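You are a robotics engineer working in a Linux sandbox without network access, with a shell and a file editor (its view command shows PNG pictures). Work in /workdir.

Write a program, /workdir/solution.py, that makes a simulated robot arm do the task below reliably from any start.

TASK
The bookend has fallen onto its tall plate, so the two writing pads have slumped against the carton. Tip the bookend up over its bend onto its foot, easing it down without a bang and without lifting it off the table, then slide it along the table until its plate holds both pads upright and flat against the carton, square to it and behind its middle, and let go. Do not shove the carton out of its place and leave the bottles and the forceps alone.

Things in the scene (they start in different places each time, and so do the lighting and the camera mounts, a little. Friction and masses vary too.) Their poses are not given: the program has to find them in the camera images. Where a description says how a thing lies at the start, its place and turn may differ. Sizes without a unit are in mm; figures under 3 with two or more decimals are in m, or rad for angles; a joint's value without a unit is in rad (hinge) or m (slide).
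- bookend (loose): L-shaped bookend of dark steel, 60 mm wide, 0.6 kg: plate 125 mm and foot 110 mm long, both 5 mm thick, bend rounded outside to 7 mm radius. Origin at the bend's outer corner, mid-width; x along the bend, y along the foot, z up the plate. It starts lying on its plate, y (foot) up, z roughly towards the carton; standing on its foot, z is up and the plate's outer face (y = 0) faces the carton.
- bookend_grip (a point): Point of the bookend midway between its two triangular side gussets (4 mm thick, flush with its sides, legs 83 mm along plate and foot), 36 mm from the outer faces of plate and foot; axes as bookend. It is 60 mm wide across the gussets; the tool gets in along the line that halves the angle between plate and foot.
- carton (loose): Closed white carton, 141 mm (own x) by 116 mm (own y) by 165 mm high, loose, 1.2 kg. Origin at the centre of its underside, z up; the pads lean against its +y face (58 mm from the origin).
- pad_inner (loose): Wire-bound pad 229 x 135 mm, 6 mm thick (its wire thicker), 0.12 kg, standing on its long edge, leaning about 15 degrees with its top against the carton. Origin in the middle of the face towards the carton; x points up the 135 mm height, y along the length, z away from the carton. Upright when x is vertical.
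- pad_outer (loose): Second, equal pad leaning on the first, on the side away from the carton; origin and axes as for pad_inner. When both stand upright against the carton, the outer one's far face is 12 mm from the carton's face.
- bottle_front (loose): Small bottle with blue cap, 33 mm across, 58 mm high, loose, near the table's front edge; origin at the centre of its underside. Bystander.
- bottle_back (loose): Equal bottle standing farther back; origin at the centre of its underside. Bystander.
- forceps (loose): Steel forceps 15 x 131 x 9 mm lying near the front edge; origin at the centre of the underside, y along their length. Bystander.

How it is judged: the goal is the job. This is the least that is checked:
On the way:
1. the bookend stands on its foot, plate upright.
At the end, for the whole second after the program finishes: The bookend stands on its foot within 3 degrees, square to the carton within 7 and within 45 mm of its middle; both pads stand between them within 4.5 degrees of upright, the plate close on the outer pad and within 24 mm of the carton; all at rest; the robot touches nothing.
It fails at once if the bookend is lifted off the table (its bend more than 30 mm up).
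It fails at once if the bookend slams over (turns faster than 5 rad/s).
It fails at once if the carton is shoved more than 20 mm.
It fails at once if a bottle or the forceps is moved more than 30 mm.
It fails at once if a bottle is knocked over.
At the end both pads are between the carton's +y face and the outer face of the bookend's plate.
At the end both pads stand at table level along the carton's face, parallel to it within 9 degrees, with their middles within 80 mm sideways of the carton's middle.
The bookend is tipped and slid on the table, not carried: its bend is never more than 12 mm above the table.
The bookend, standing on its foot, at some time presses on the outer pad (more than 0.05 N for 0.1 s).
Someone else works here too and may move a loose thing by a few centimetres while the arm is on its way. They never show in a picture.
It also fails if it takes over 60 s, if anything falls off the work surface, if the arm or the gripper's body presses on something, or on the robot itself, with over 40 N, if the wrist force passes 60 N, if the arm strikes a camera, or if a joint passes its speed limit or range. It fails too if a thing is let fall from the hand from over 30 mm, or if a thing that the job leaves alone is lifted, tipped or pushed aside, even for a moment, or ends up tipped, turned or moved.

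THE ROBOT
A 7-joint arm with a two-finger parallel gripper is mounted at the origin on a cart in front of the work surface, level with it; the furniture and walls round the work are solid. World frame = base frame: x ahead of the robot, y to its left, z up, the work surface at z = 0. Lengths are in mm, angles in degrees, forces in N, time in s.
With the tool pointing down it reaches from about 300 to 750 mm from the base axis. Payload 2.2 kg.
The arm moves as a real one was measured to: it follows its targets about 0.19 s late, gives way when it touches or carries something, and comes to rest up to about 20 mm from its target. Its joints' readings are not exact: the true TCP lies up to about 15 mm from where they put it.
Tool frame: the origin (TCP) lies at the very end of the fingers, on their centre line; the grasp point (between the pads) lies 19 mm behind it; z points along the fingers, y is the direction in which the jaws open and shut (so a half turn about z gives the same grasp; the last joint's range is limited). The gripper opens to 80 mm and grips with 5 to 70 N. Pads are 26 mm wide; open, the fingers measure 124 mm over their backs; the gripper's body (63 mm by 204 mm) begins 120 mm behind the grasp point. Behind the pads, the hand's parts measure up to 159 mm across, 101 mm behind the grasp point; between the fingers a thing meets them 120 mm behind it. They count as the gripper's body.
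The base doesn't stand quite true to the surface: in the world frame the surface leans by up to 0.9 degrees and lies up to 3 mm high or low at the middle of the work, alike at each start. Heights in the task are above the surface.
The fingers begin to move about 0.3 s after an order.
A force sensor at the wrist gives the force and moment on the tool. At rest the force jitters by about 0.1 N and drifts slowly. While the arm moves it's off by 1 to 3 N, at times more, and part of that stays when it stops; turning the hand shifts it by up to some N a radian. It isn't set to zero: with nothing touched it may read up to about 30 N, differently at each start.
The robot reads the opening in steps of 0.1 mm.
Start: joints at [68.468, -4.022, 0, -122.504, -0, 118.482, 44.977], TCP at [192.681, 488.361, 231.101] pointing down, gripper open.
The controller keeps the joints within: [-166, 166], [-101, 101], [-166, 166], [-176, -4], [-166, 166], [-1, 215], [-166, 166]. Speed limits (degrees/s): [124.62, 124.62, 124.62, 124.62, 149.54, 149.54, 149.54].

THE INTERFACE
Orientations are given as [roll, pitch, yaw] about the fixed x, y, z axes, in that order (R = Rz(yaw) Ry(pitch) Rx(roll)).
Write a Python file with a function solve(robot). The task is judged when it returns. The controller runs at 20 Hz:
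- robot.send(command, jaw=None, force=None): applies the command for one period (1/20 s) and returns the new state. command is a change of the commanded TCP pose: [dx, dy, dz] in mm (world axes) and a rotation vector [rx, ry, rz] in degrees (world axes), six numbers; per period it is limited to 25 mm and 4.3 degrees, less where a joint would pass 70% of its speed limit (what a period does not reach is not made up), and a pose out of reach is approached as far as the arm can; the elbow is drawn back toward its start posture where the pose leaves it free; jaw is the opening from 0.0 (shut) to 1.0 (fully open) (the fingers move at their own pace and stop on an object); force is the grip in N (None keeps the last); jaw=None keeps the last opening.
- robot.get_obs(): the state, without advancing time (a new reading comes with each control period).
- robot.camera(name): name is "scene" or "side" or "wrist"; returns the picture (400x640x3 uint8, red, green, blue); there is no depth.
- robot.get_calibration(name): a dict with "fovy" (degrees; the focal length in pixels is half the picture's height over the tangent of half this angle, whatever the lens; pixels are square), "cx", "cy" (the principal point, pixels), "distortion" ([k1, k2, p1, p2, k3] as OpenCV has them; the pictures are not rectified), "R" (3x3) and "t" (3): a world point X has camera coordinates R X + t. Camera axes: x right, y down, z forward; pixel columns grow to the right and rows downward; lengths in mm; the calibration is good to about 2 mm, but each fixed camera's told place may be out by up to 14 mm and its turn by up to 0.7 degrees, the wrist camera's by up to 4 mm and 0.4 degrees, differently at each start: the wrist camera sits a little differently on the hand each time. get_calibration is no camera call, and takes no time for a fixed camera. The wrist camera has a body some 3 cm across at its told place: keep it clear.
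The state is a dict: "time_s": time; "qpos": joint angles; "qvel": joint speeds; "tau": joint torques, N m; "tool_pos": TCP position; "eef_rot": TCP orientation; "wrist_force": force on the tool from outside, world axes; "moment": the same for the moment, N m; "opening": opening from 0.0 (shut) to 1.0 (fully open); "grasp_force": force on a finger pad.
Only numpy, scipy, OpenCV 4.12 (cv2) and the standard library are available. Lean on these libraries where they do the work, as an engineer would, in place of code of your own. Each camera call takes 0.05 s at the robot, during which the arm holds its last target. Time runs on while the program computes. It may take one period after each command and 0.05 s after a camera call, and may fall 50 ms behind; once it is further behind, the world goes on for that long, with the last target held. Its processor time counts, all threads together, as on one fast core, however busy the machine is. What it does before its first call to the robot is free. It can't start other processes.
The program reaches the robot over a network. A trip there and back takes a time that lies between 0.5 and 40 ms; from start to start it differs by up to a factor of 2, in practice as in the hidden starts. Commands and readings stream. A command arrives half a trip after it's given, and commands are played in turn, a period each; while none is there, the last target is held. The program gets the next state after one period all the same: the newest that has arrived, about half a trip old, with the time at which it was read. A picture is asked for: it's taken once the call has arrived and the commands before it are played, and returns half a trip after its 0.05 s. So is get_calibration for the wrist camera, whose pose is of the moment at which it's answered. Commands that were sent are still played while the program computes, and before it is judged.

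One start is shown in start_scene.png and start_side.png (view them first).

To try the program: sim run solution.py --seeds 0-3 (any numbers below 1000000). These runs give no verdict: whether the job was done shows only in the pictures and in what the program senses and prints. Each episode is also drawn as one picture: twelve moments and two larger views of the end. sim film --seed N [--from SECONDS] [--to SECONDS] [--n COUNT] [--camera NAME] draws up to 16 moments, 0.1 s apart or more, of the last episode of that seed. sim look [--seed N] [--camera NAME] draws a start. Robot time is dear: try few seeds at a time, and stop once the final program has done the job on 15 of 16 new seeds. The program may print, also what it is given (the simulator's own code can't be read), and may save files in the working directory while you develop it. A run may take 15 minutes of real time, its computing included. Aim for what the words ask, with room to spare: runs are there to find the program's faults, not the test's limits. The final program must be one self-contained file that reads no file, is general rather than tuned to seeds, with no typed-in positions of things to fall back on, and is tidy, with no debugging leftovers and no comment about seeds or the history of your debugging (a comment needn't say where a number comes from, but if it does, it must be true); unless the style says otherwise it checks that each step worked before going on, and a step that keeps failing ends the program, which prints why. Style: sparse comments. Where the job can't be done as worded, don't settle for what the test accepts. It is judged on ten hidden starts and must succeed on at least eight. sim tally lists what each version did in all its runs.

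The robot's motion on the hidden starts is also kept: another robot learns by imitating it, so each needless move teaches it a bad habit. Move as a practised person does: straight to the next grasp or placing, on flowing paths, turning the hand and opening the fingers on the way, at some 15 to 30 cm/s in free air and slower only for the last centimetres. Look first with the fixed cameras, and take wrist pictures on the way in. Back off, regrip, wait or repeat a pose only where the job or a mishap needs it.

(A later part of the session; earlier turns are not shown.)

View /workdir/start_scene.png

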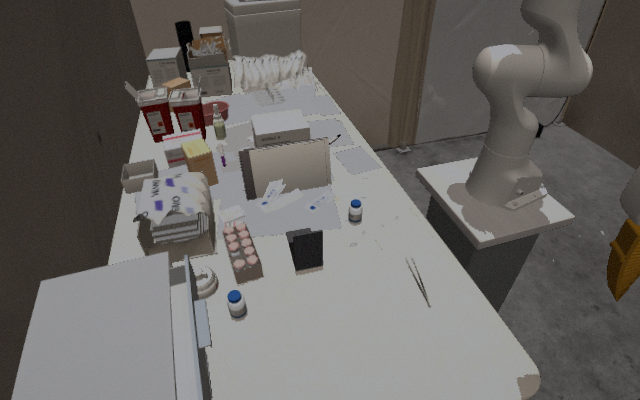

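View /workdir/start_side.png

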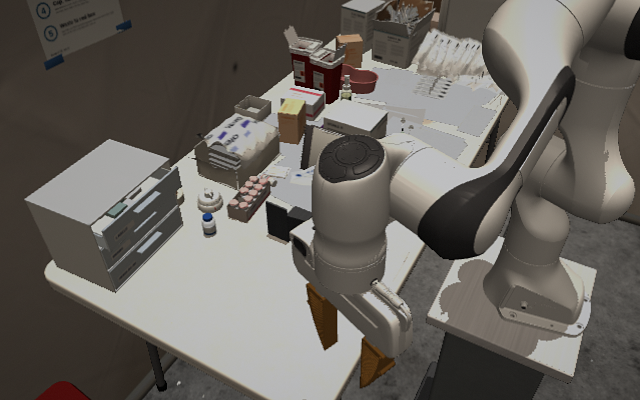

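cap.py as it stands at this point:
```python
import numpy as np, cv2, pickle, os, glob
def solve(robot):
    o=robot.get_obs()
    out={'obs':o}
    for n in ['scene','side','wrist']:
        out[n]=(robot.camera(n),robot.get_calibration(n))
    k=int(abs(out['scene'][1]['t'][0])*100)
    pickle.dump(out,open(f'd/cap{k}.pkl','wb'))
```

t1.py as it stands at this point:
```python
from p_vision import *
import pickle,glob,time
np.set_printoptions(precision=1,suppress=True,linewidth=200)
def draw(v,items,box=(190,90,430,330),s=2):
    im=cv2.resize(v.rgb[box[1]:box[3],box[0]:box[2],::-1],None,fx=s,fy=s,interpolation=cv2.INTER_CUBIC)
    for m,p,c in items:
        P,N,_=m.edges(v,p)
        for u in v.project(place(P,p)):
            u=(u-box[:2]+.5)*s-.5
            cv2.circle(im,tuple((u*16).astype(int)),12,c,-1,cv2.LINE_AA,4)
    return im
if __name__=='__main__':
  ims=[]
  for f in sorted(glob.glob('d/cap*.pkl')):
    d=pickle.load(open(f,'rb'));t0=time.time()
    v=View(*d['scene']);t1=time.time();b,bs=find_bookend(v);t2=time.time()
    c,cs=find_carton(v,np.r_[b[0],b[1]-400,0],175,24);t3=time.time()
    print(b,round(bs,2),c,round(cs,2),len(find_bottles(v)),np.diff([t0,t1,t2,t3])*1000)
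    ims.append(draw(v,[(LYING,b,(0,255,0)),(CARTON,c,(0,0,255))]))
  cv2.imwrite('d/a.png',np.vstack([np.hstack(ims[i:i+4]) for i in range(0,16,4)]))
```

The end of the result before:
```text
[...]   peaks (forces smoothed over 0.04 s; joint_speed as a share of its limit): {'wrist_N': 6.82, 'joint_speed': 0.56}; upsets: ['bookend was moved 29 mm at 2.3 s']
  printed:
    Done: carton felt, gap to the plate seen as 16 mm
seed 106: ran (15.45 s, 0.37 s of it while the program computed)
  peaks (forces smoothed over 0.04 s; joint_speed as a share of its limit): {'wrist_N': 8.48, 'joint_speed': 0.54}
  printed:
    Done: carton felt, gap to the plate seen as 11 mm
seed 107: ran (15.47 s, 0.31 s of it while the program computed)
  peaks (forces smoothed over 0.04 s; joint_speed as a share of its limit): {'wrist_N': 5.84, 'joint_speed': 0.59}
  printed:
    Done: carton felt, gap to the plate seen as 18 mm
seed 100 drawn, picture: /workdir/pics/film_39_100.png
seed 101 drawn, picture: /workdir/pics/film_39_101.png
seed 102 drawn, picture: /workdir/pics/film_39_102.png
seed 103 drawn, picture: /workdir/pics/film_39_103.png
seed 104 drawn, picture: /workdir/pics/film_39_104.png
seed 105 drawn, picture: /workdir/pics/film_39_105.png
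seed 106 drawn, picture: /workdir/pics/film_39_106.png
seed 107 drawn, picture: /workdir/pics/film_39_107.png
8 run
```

```bash
cd /workdir; sim run solution.py --seeds 108-115 | grep -v drawn; cat > m.py <<'E'
import cv2,glob,numpy as np
for name,r in (('a',range(100,108)),('b',range(108,116))):
    ims=[cv2.resize(cv2.imread(sorted(glob.glob(f'pics/film_*_{s}.png'))[-1])[675:],None,fx=.8,fy=.8,interpolation=cv2.INTER_AREA) for s in r]
    cv2.imwrite(f'd/{name}.png',np.vstack([np.hstack(ims[i:i+2]) for i in range(0,8,2)]))
E
python3 m.py; sim tally | tail -4
```

View /workdir/d/a.png

View /workdir/d/b.png

```text
seed 108: ran (15.21 s, 0.63 s of it while the program computed)
  peaks (forces smoothed over 0.04 s; joint_speed as a share of its limit): {'wrist_N': 7.58, 'joint_speed': 0.59}; upsets: ['bookend was moved 27 mm at 2.2 s']
  printed:
    Done: carton felt, gap to the plate seen as 12 mm
seed 109: ran (16.53 s, 0.47 s of it while the program computed)
  peaks (forces smoothed over 0.04 s; joint_speed as a share of its limit): {'wrist_N': 6.41, 'joint_speed': 0.58}
  printed:
    Done: carton felt, gap to the plate seen as 16 mm
seed 110: ran (17.81 s, 0.64 s of it while the program computed)
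  peaks (forces smoothed over 0.04 s; joint_speed as a share of its limit): {'wrist_N': 6.26, 'joint_speed': 0.58}
  printed:
    Stopped: the carton was neither felt nor seen behind the pads
seed 111: ran (15.82 s, 0.24 s of it while the program computed)
  peaks (forces smoothed over 0.04 s; joint_speed as a share of its limit): {'wrist_N': 6.82, 'joint_speed': 0.62}
  printed:
    Done: carton felt, gap to the plate seen as 13 mm
seed 112: ran (2.16 s, 0.67 s of it while the program computed)
  peaks (forces smoothed over 0.04 s; joint_speed as a share of its limit): {'wrist_N': 0.05, 'joint_speed': 0.0}
  printed:
    Stopped: the bookend and the carton were not both found
seed 113: ran (16.07 s, 0.61 s of it while the program computed)
  peaks (forces smoothed over 0.04 s; joint_speed as a share of its limit): {'wrist_N': 7.29, 'joint_speed': 0.58}
  printed:
    Done: carton felt, gap to the plate seen as 15 mm
seed 114: ran (16.13 s, 0.55 s of it while the program computed)
  peaks (forces smoothed over 0.04 s; joint_speed as a share of its limit): {'wrist_N': 7.48, 'joint_speed': 0.61}
  printed:
    Done: carton felt, gap to the plate seen as 17 mm
seed 115: ran (15.67 s, 0.56 s of it while the program computed)
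  peaks (forces smoothed over 0.04 s; joint_speed as a share of its limit): {'wrist_N': 5.81, 'joint_speed': 0.56}
  printed:
    Done: carton felt, gap to the plate seen as 17 mm
8 run
version 6, dev.py: 4 runs, on seeds 0,2,4-5; peak wrist force 8 N, highest fall 0 mm, largest shift of a thing to be left alone 0 mm
version 7, inj.py: 1 runs, on seeds 3; peak wrist force 6 N, highest fall 0 mm, largest shift of a thing to be left alone 0 mm
version 8, dev.py: 4 runs, on seeds 1,6-8; peak wrist force 7 N, highest fall 0 mm, largest shift of a thing to be left alone 0 mm
version 9, solution.py as it stands: 16 runs, on seeds 100-115; peak wrist force 8 N, highest fall 0 mm, largest shift of a thing to be left alone 74 mm
Traceback (most recent call last):
  File "/workdir/m.py", line 3, in <module>
    ims=[cv2.resize(cv2.imread(sorted(glob.glob(f'pics/film_*_{s}.png'))[-1])[675:],None,fx=.8,fy=.8,interpolation=cv2.INTER_AREA) for s in r]
                               ~~~~~~~~~~~~~~~~~~~~~~~~~~~~~~~~~~~~~~~~~^^^^
IndexError: list index out of range
```

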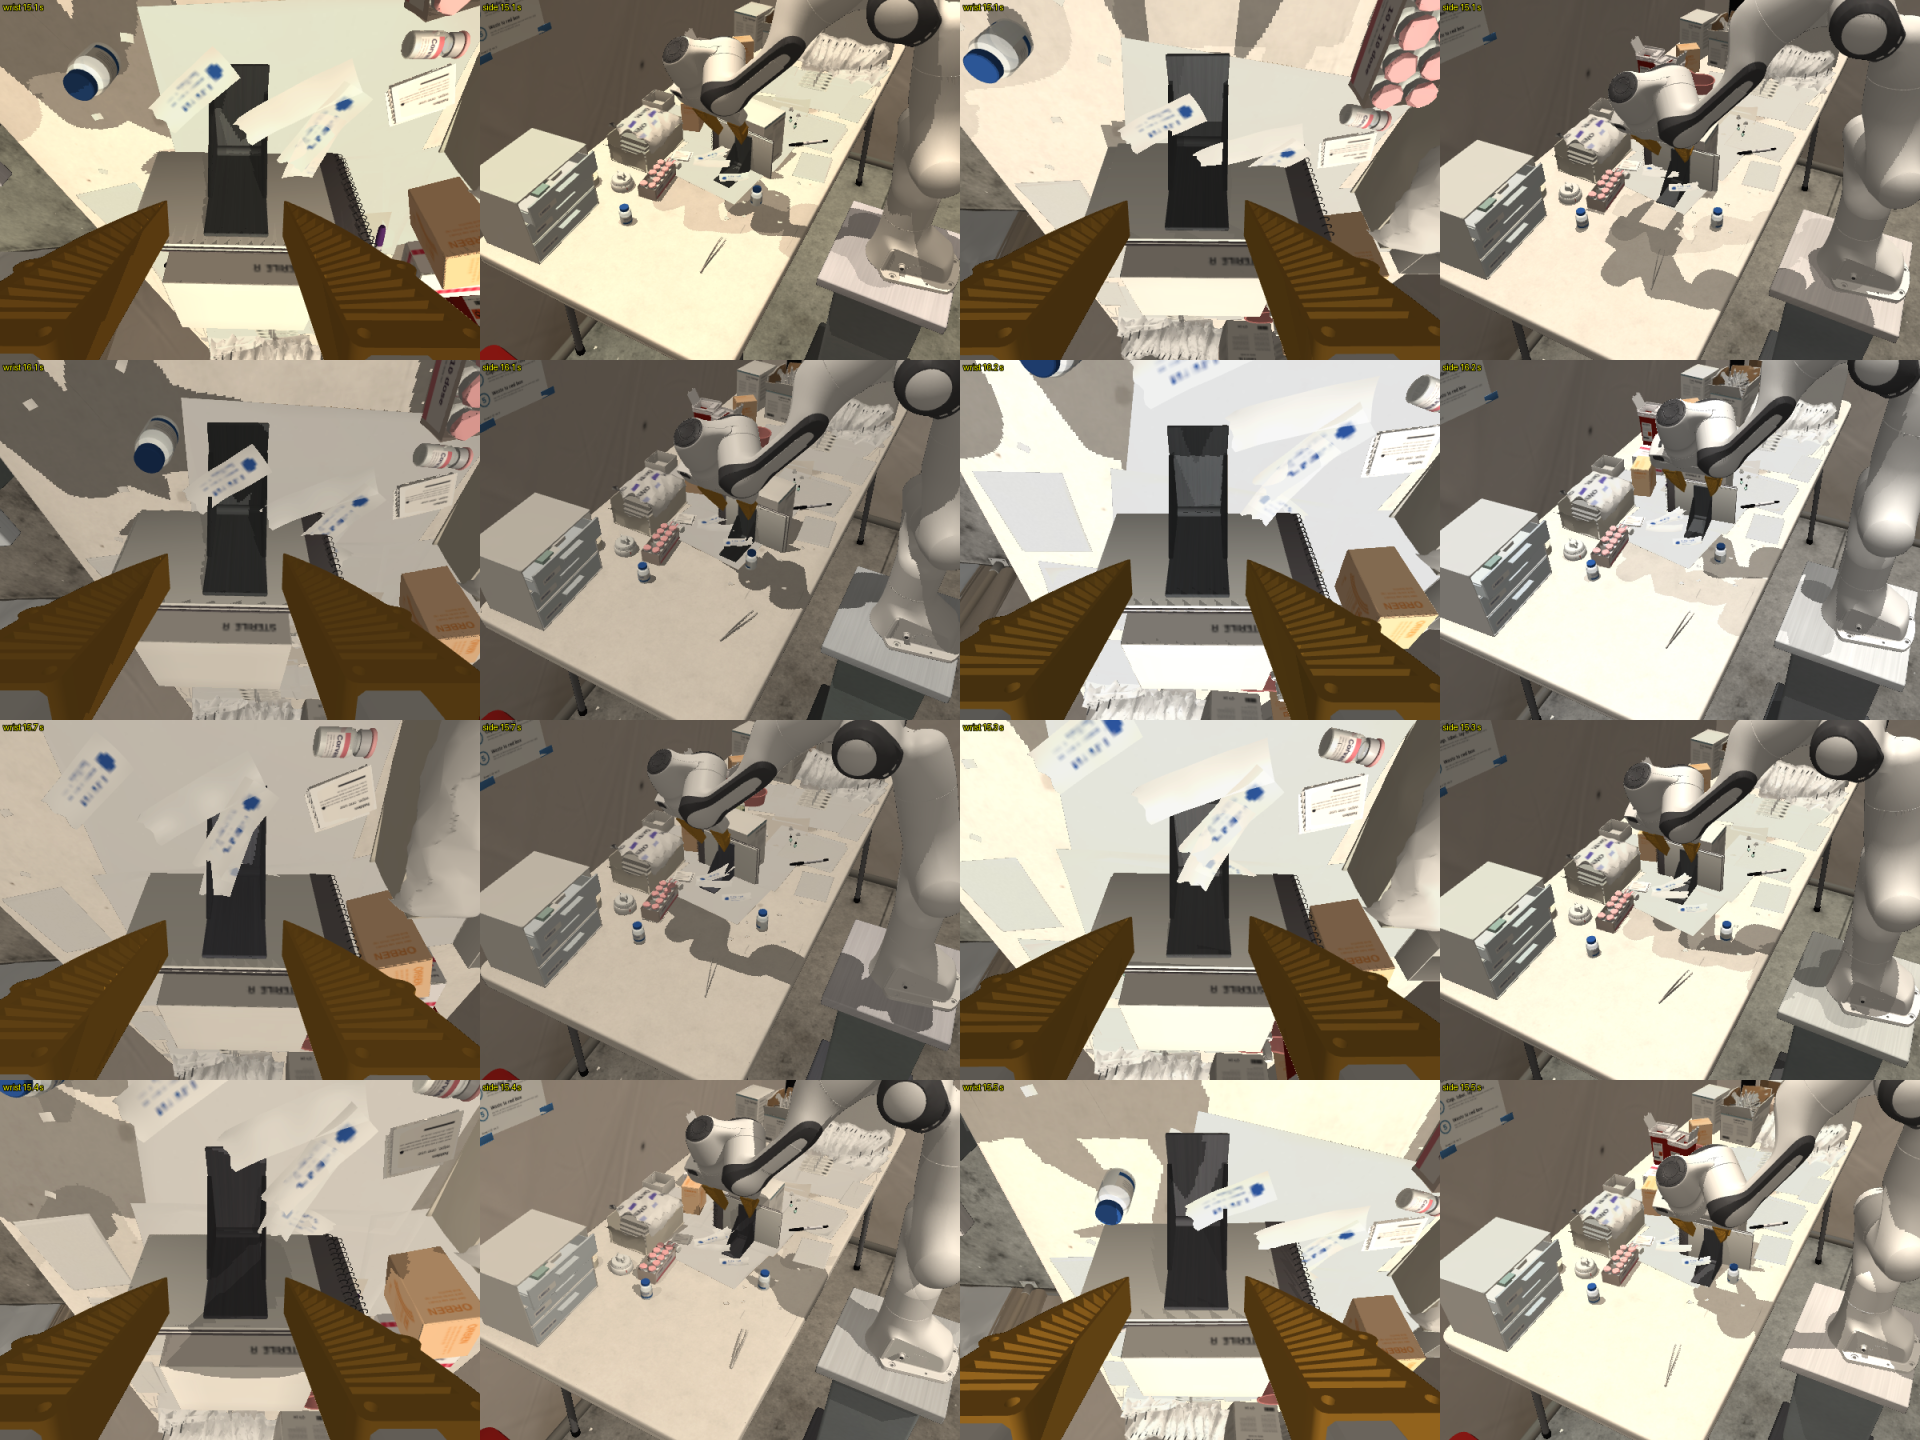

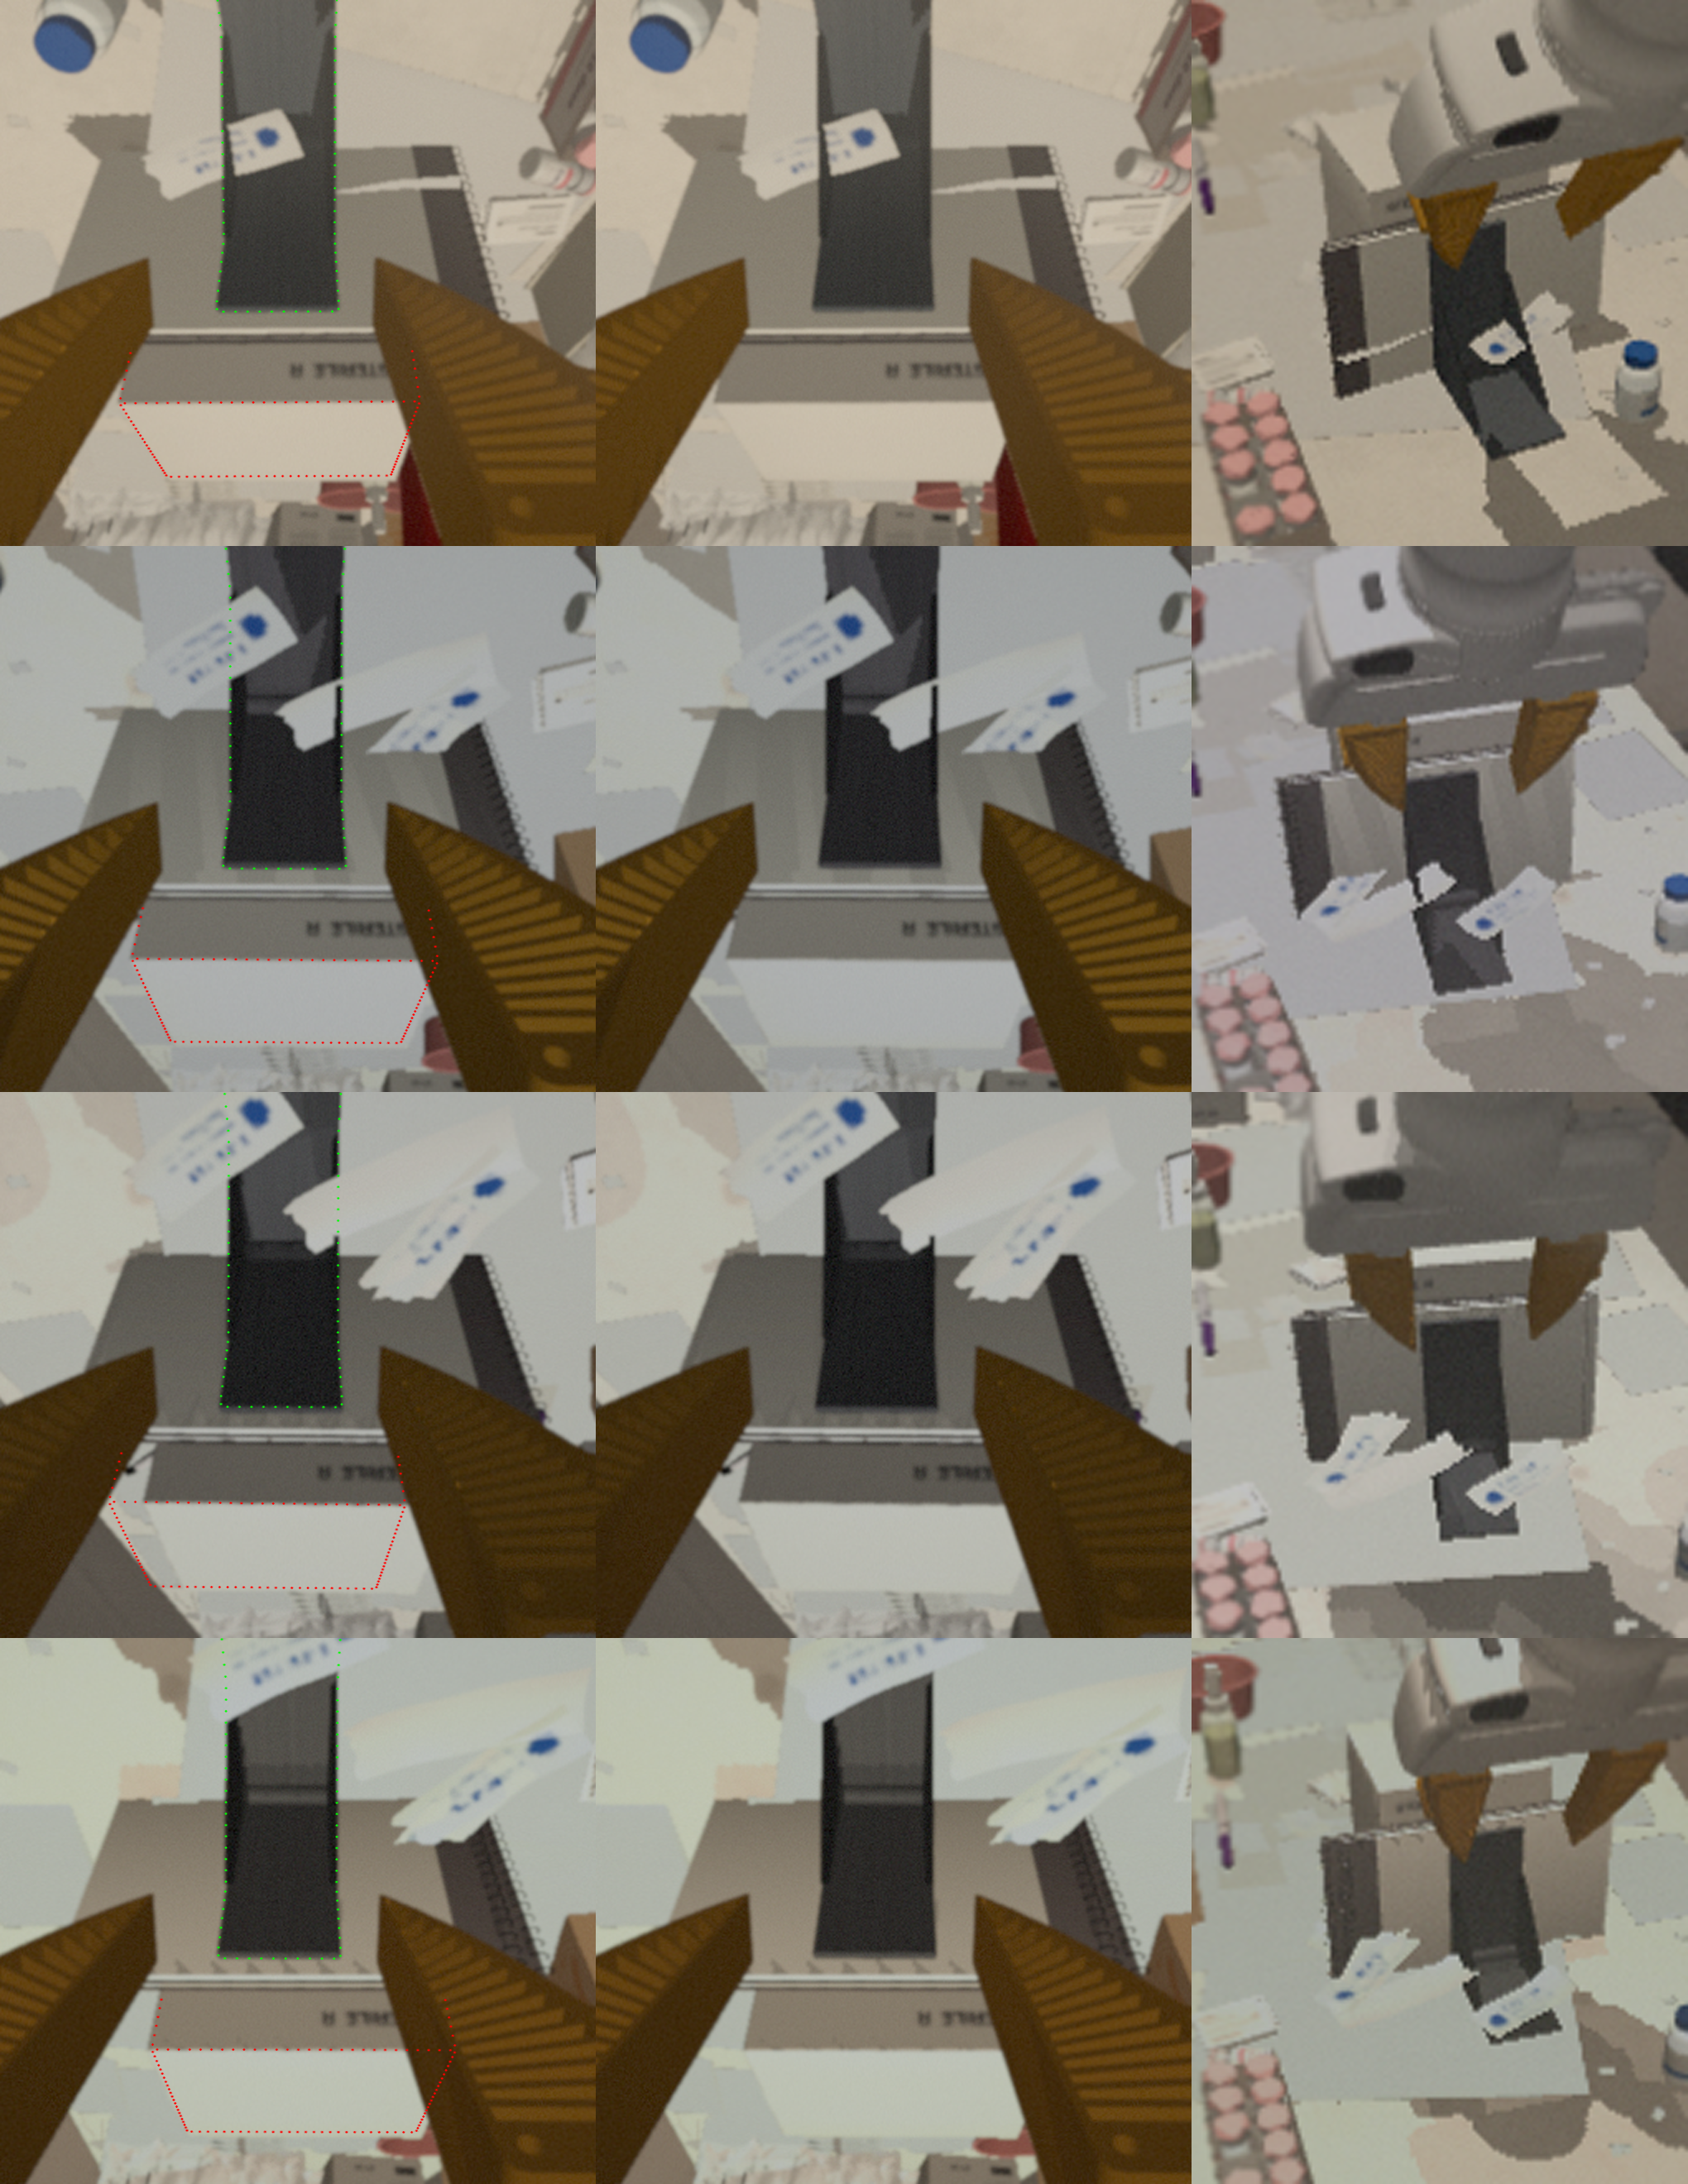

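```bash
cd /workdir; ls pics | tail -20; sim run cap.py --seeds 110,112 >/dev/null; ls -t d | head -3; cat > t17.py <<'E'
from t1 import *
import os
ims=[]
for f in sorted(glob.glob('d/cap*.pkl'),key=os.path.getmtime)[-2:]:
    d=pickle.load(open(f,'rb'));v=View(*d['scene']);b,bs=find_bookend(v);print(f,b,bs,np.percentile(v.grey,75),find_bottles(v));it=[]
    if b is not None:
        c,cs=find_carton(v,np.r_[b[0],b[1]-400,0],175,24);it=[(LYING,b,(0,255,0)),(CARTON,c,(0,0,255))]
    ims.append(draw(v,it,(130,50,500,350),2.5))
cv2.imwrite('d/a.png',np.hstack(ims))
E
python3 t17.py; cp pics/film_*_110.png d/b.png
```

View /workdir/d/a.png

View /workdir/d/b.png

```text
film_31_6.png
film_31_7.png
film_31_8.png
film_39_100.png
film_39_101.png
film_39_102.png
film_39_103.png
film_39_104.png
film_39_105.png
film_39_106.png
film_39_107.png
film_47_108.png
film_47_109.png
film_47_110.png
film_47_111.png
film_47_113.png
film_47_114.png
film_47_115.png
film_6_1.png
film_6_3.png
cap50754.pkl
cap46026.pkl
a.png
d/cap46026.pkl [496.2 181.8   3.9] 1.0 146.0 [array([355.4,  32.2]), array([716.9, 246.5])]
   carton [ 584.1 -282.4   -5.1] 0.64 pads [ 567.  -302.    -1.2] 0.88
d/cap50754.pkl [214.  266.    0.3] 0.4789708065314201 144.0 [array([380.2,  55.3])]
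   carton [ 345.7 -130.2  -11.5] 0.26 pads [ 337.  -146.3   -5.2] 0.46
```

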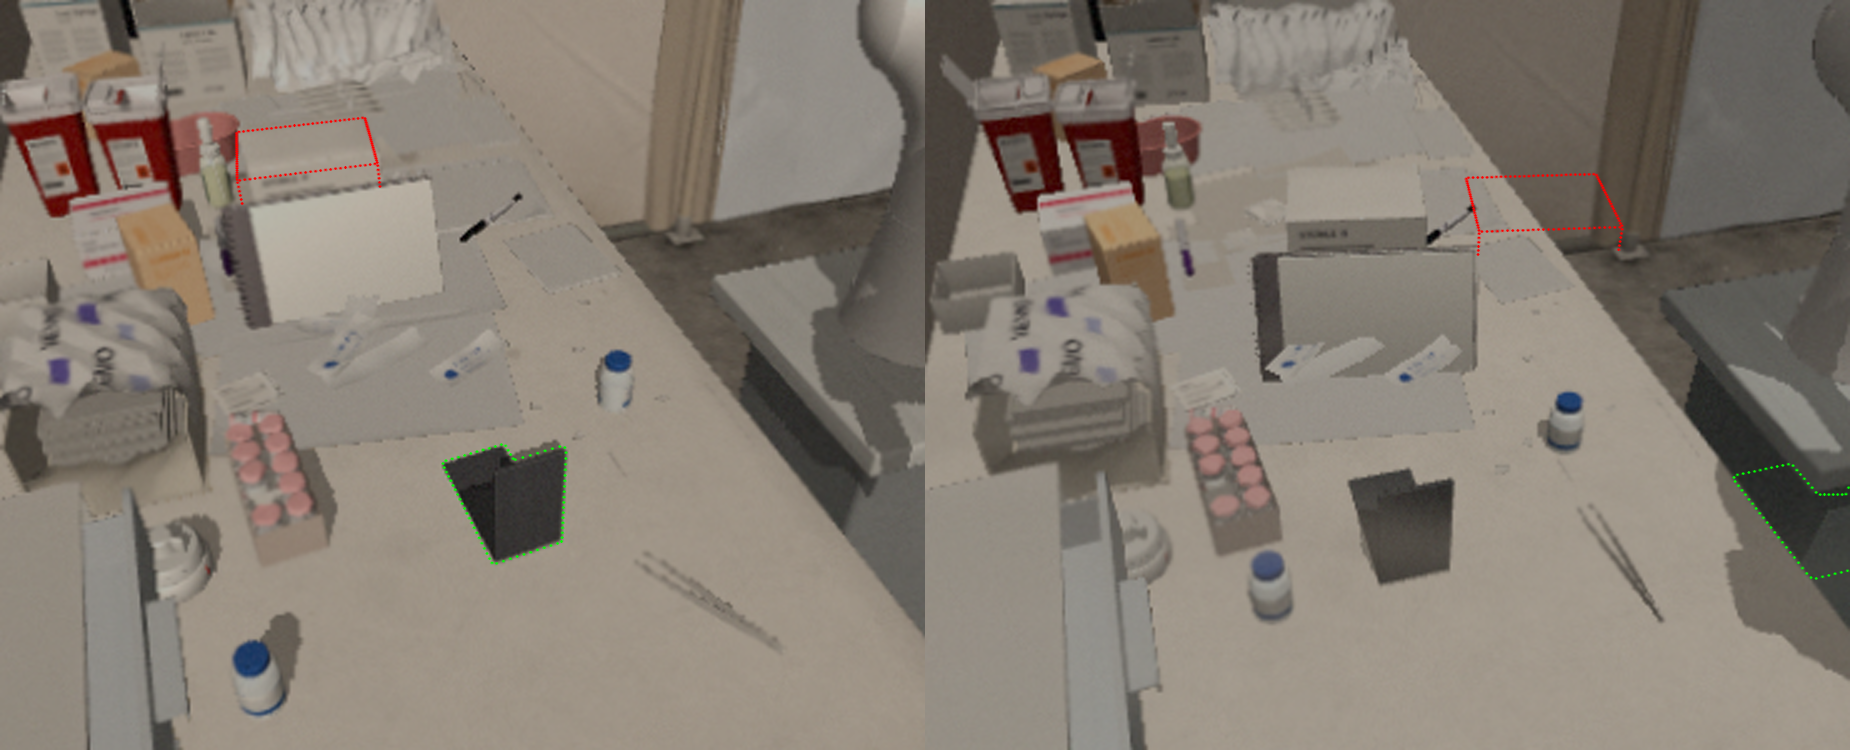

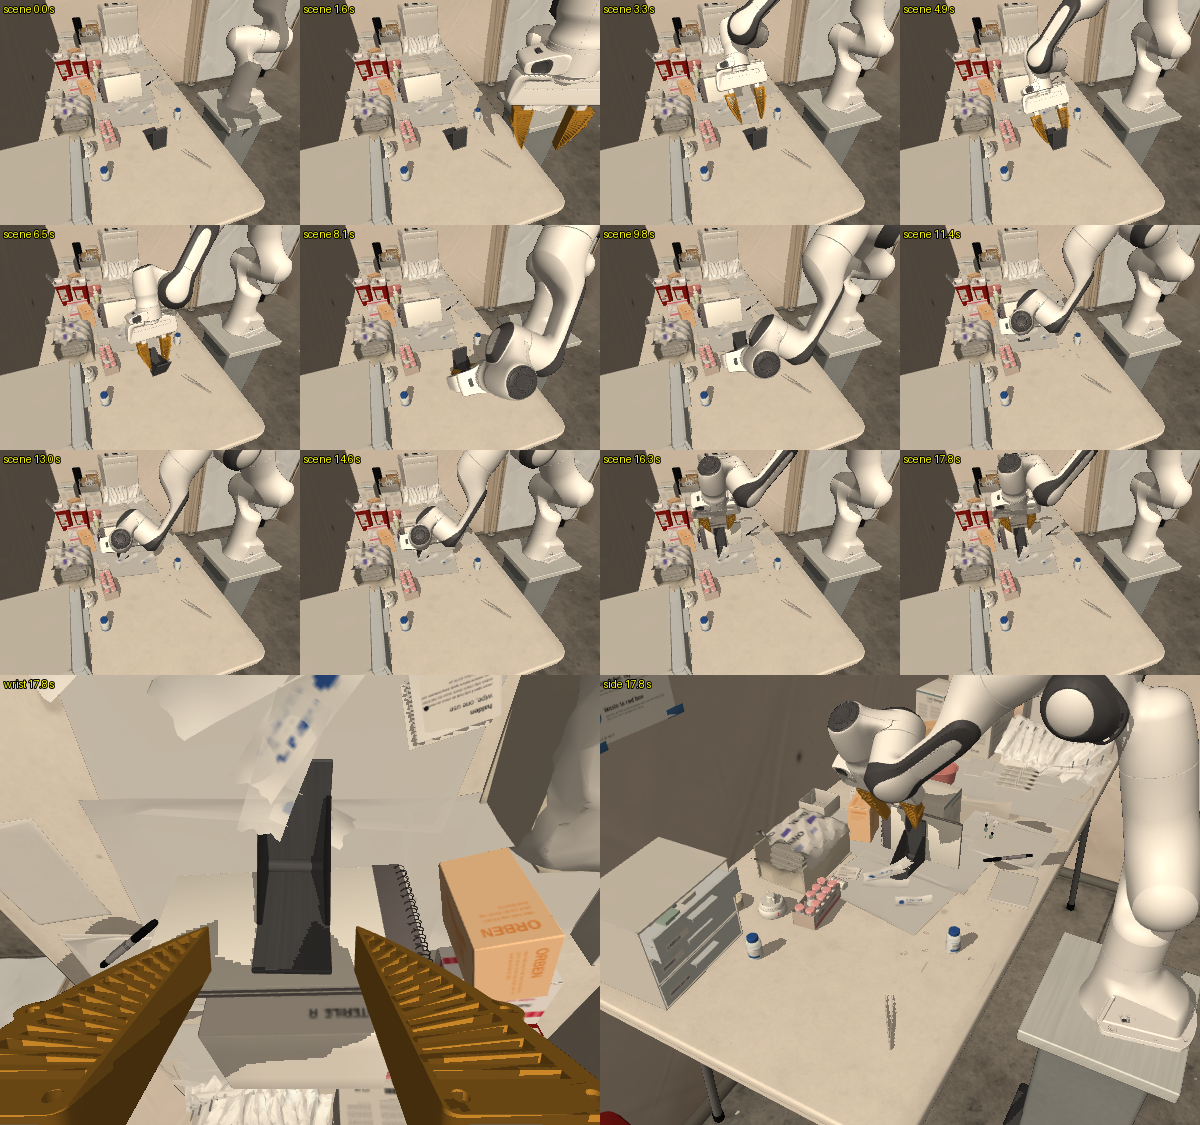

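```bash
cd /workdir; cat > m2.py <<'E'
import cv2,glob,numpy as np,sys
out=[]
for s in range(int(sys.argv[1]),int(sys.argv[2])+1):
    f=sorted(glob.glob(f'pics/film_*_{s}.png'))
    if not f: continue
    im=cv2.imread(f[-1]);a=im[90:200,90:240];b=im[540:650,990:1140]
    t=cv2.resize(np.hstack([a,b]),None,fx=2.1,fy=2.1,interpolation=cv2.INTER_CUBIC);cv2.putText(t,str(s),(5,220),0,.8,(0,0,255),2);out.append(t)
while len(out)%3: out.append(out[0]*0)
cv2.imwrite('d/a.png',np.vstack([np.hstack(out[i:i+3]) for i in range(0,len(out),3)]))
E
python3 m2.py 100 115
```

View /workdir/d/a.png

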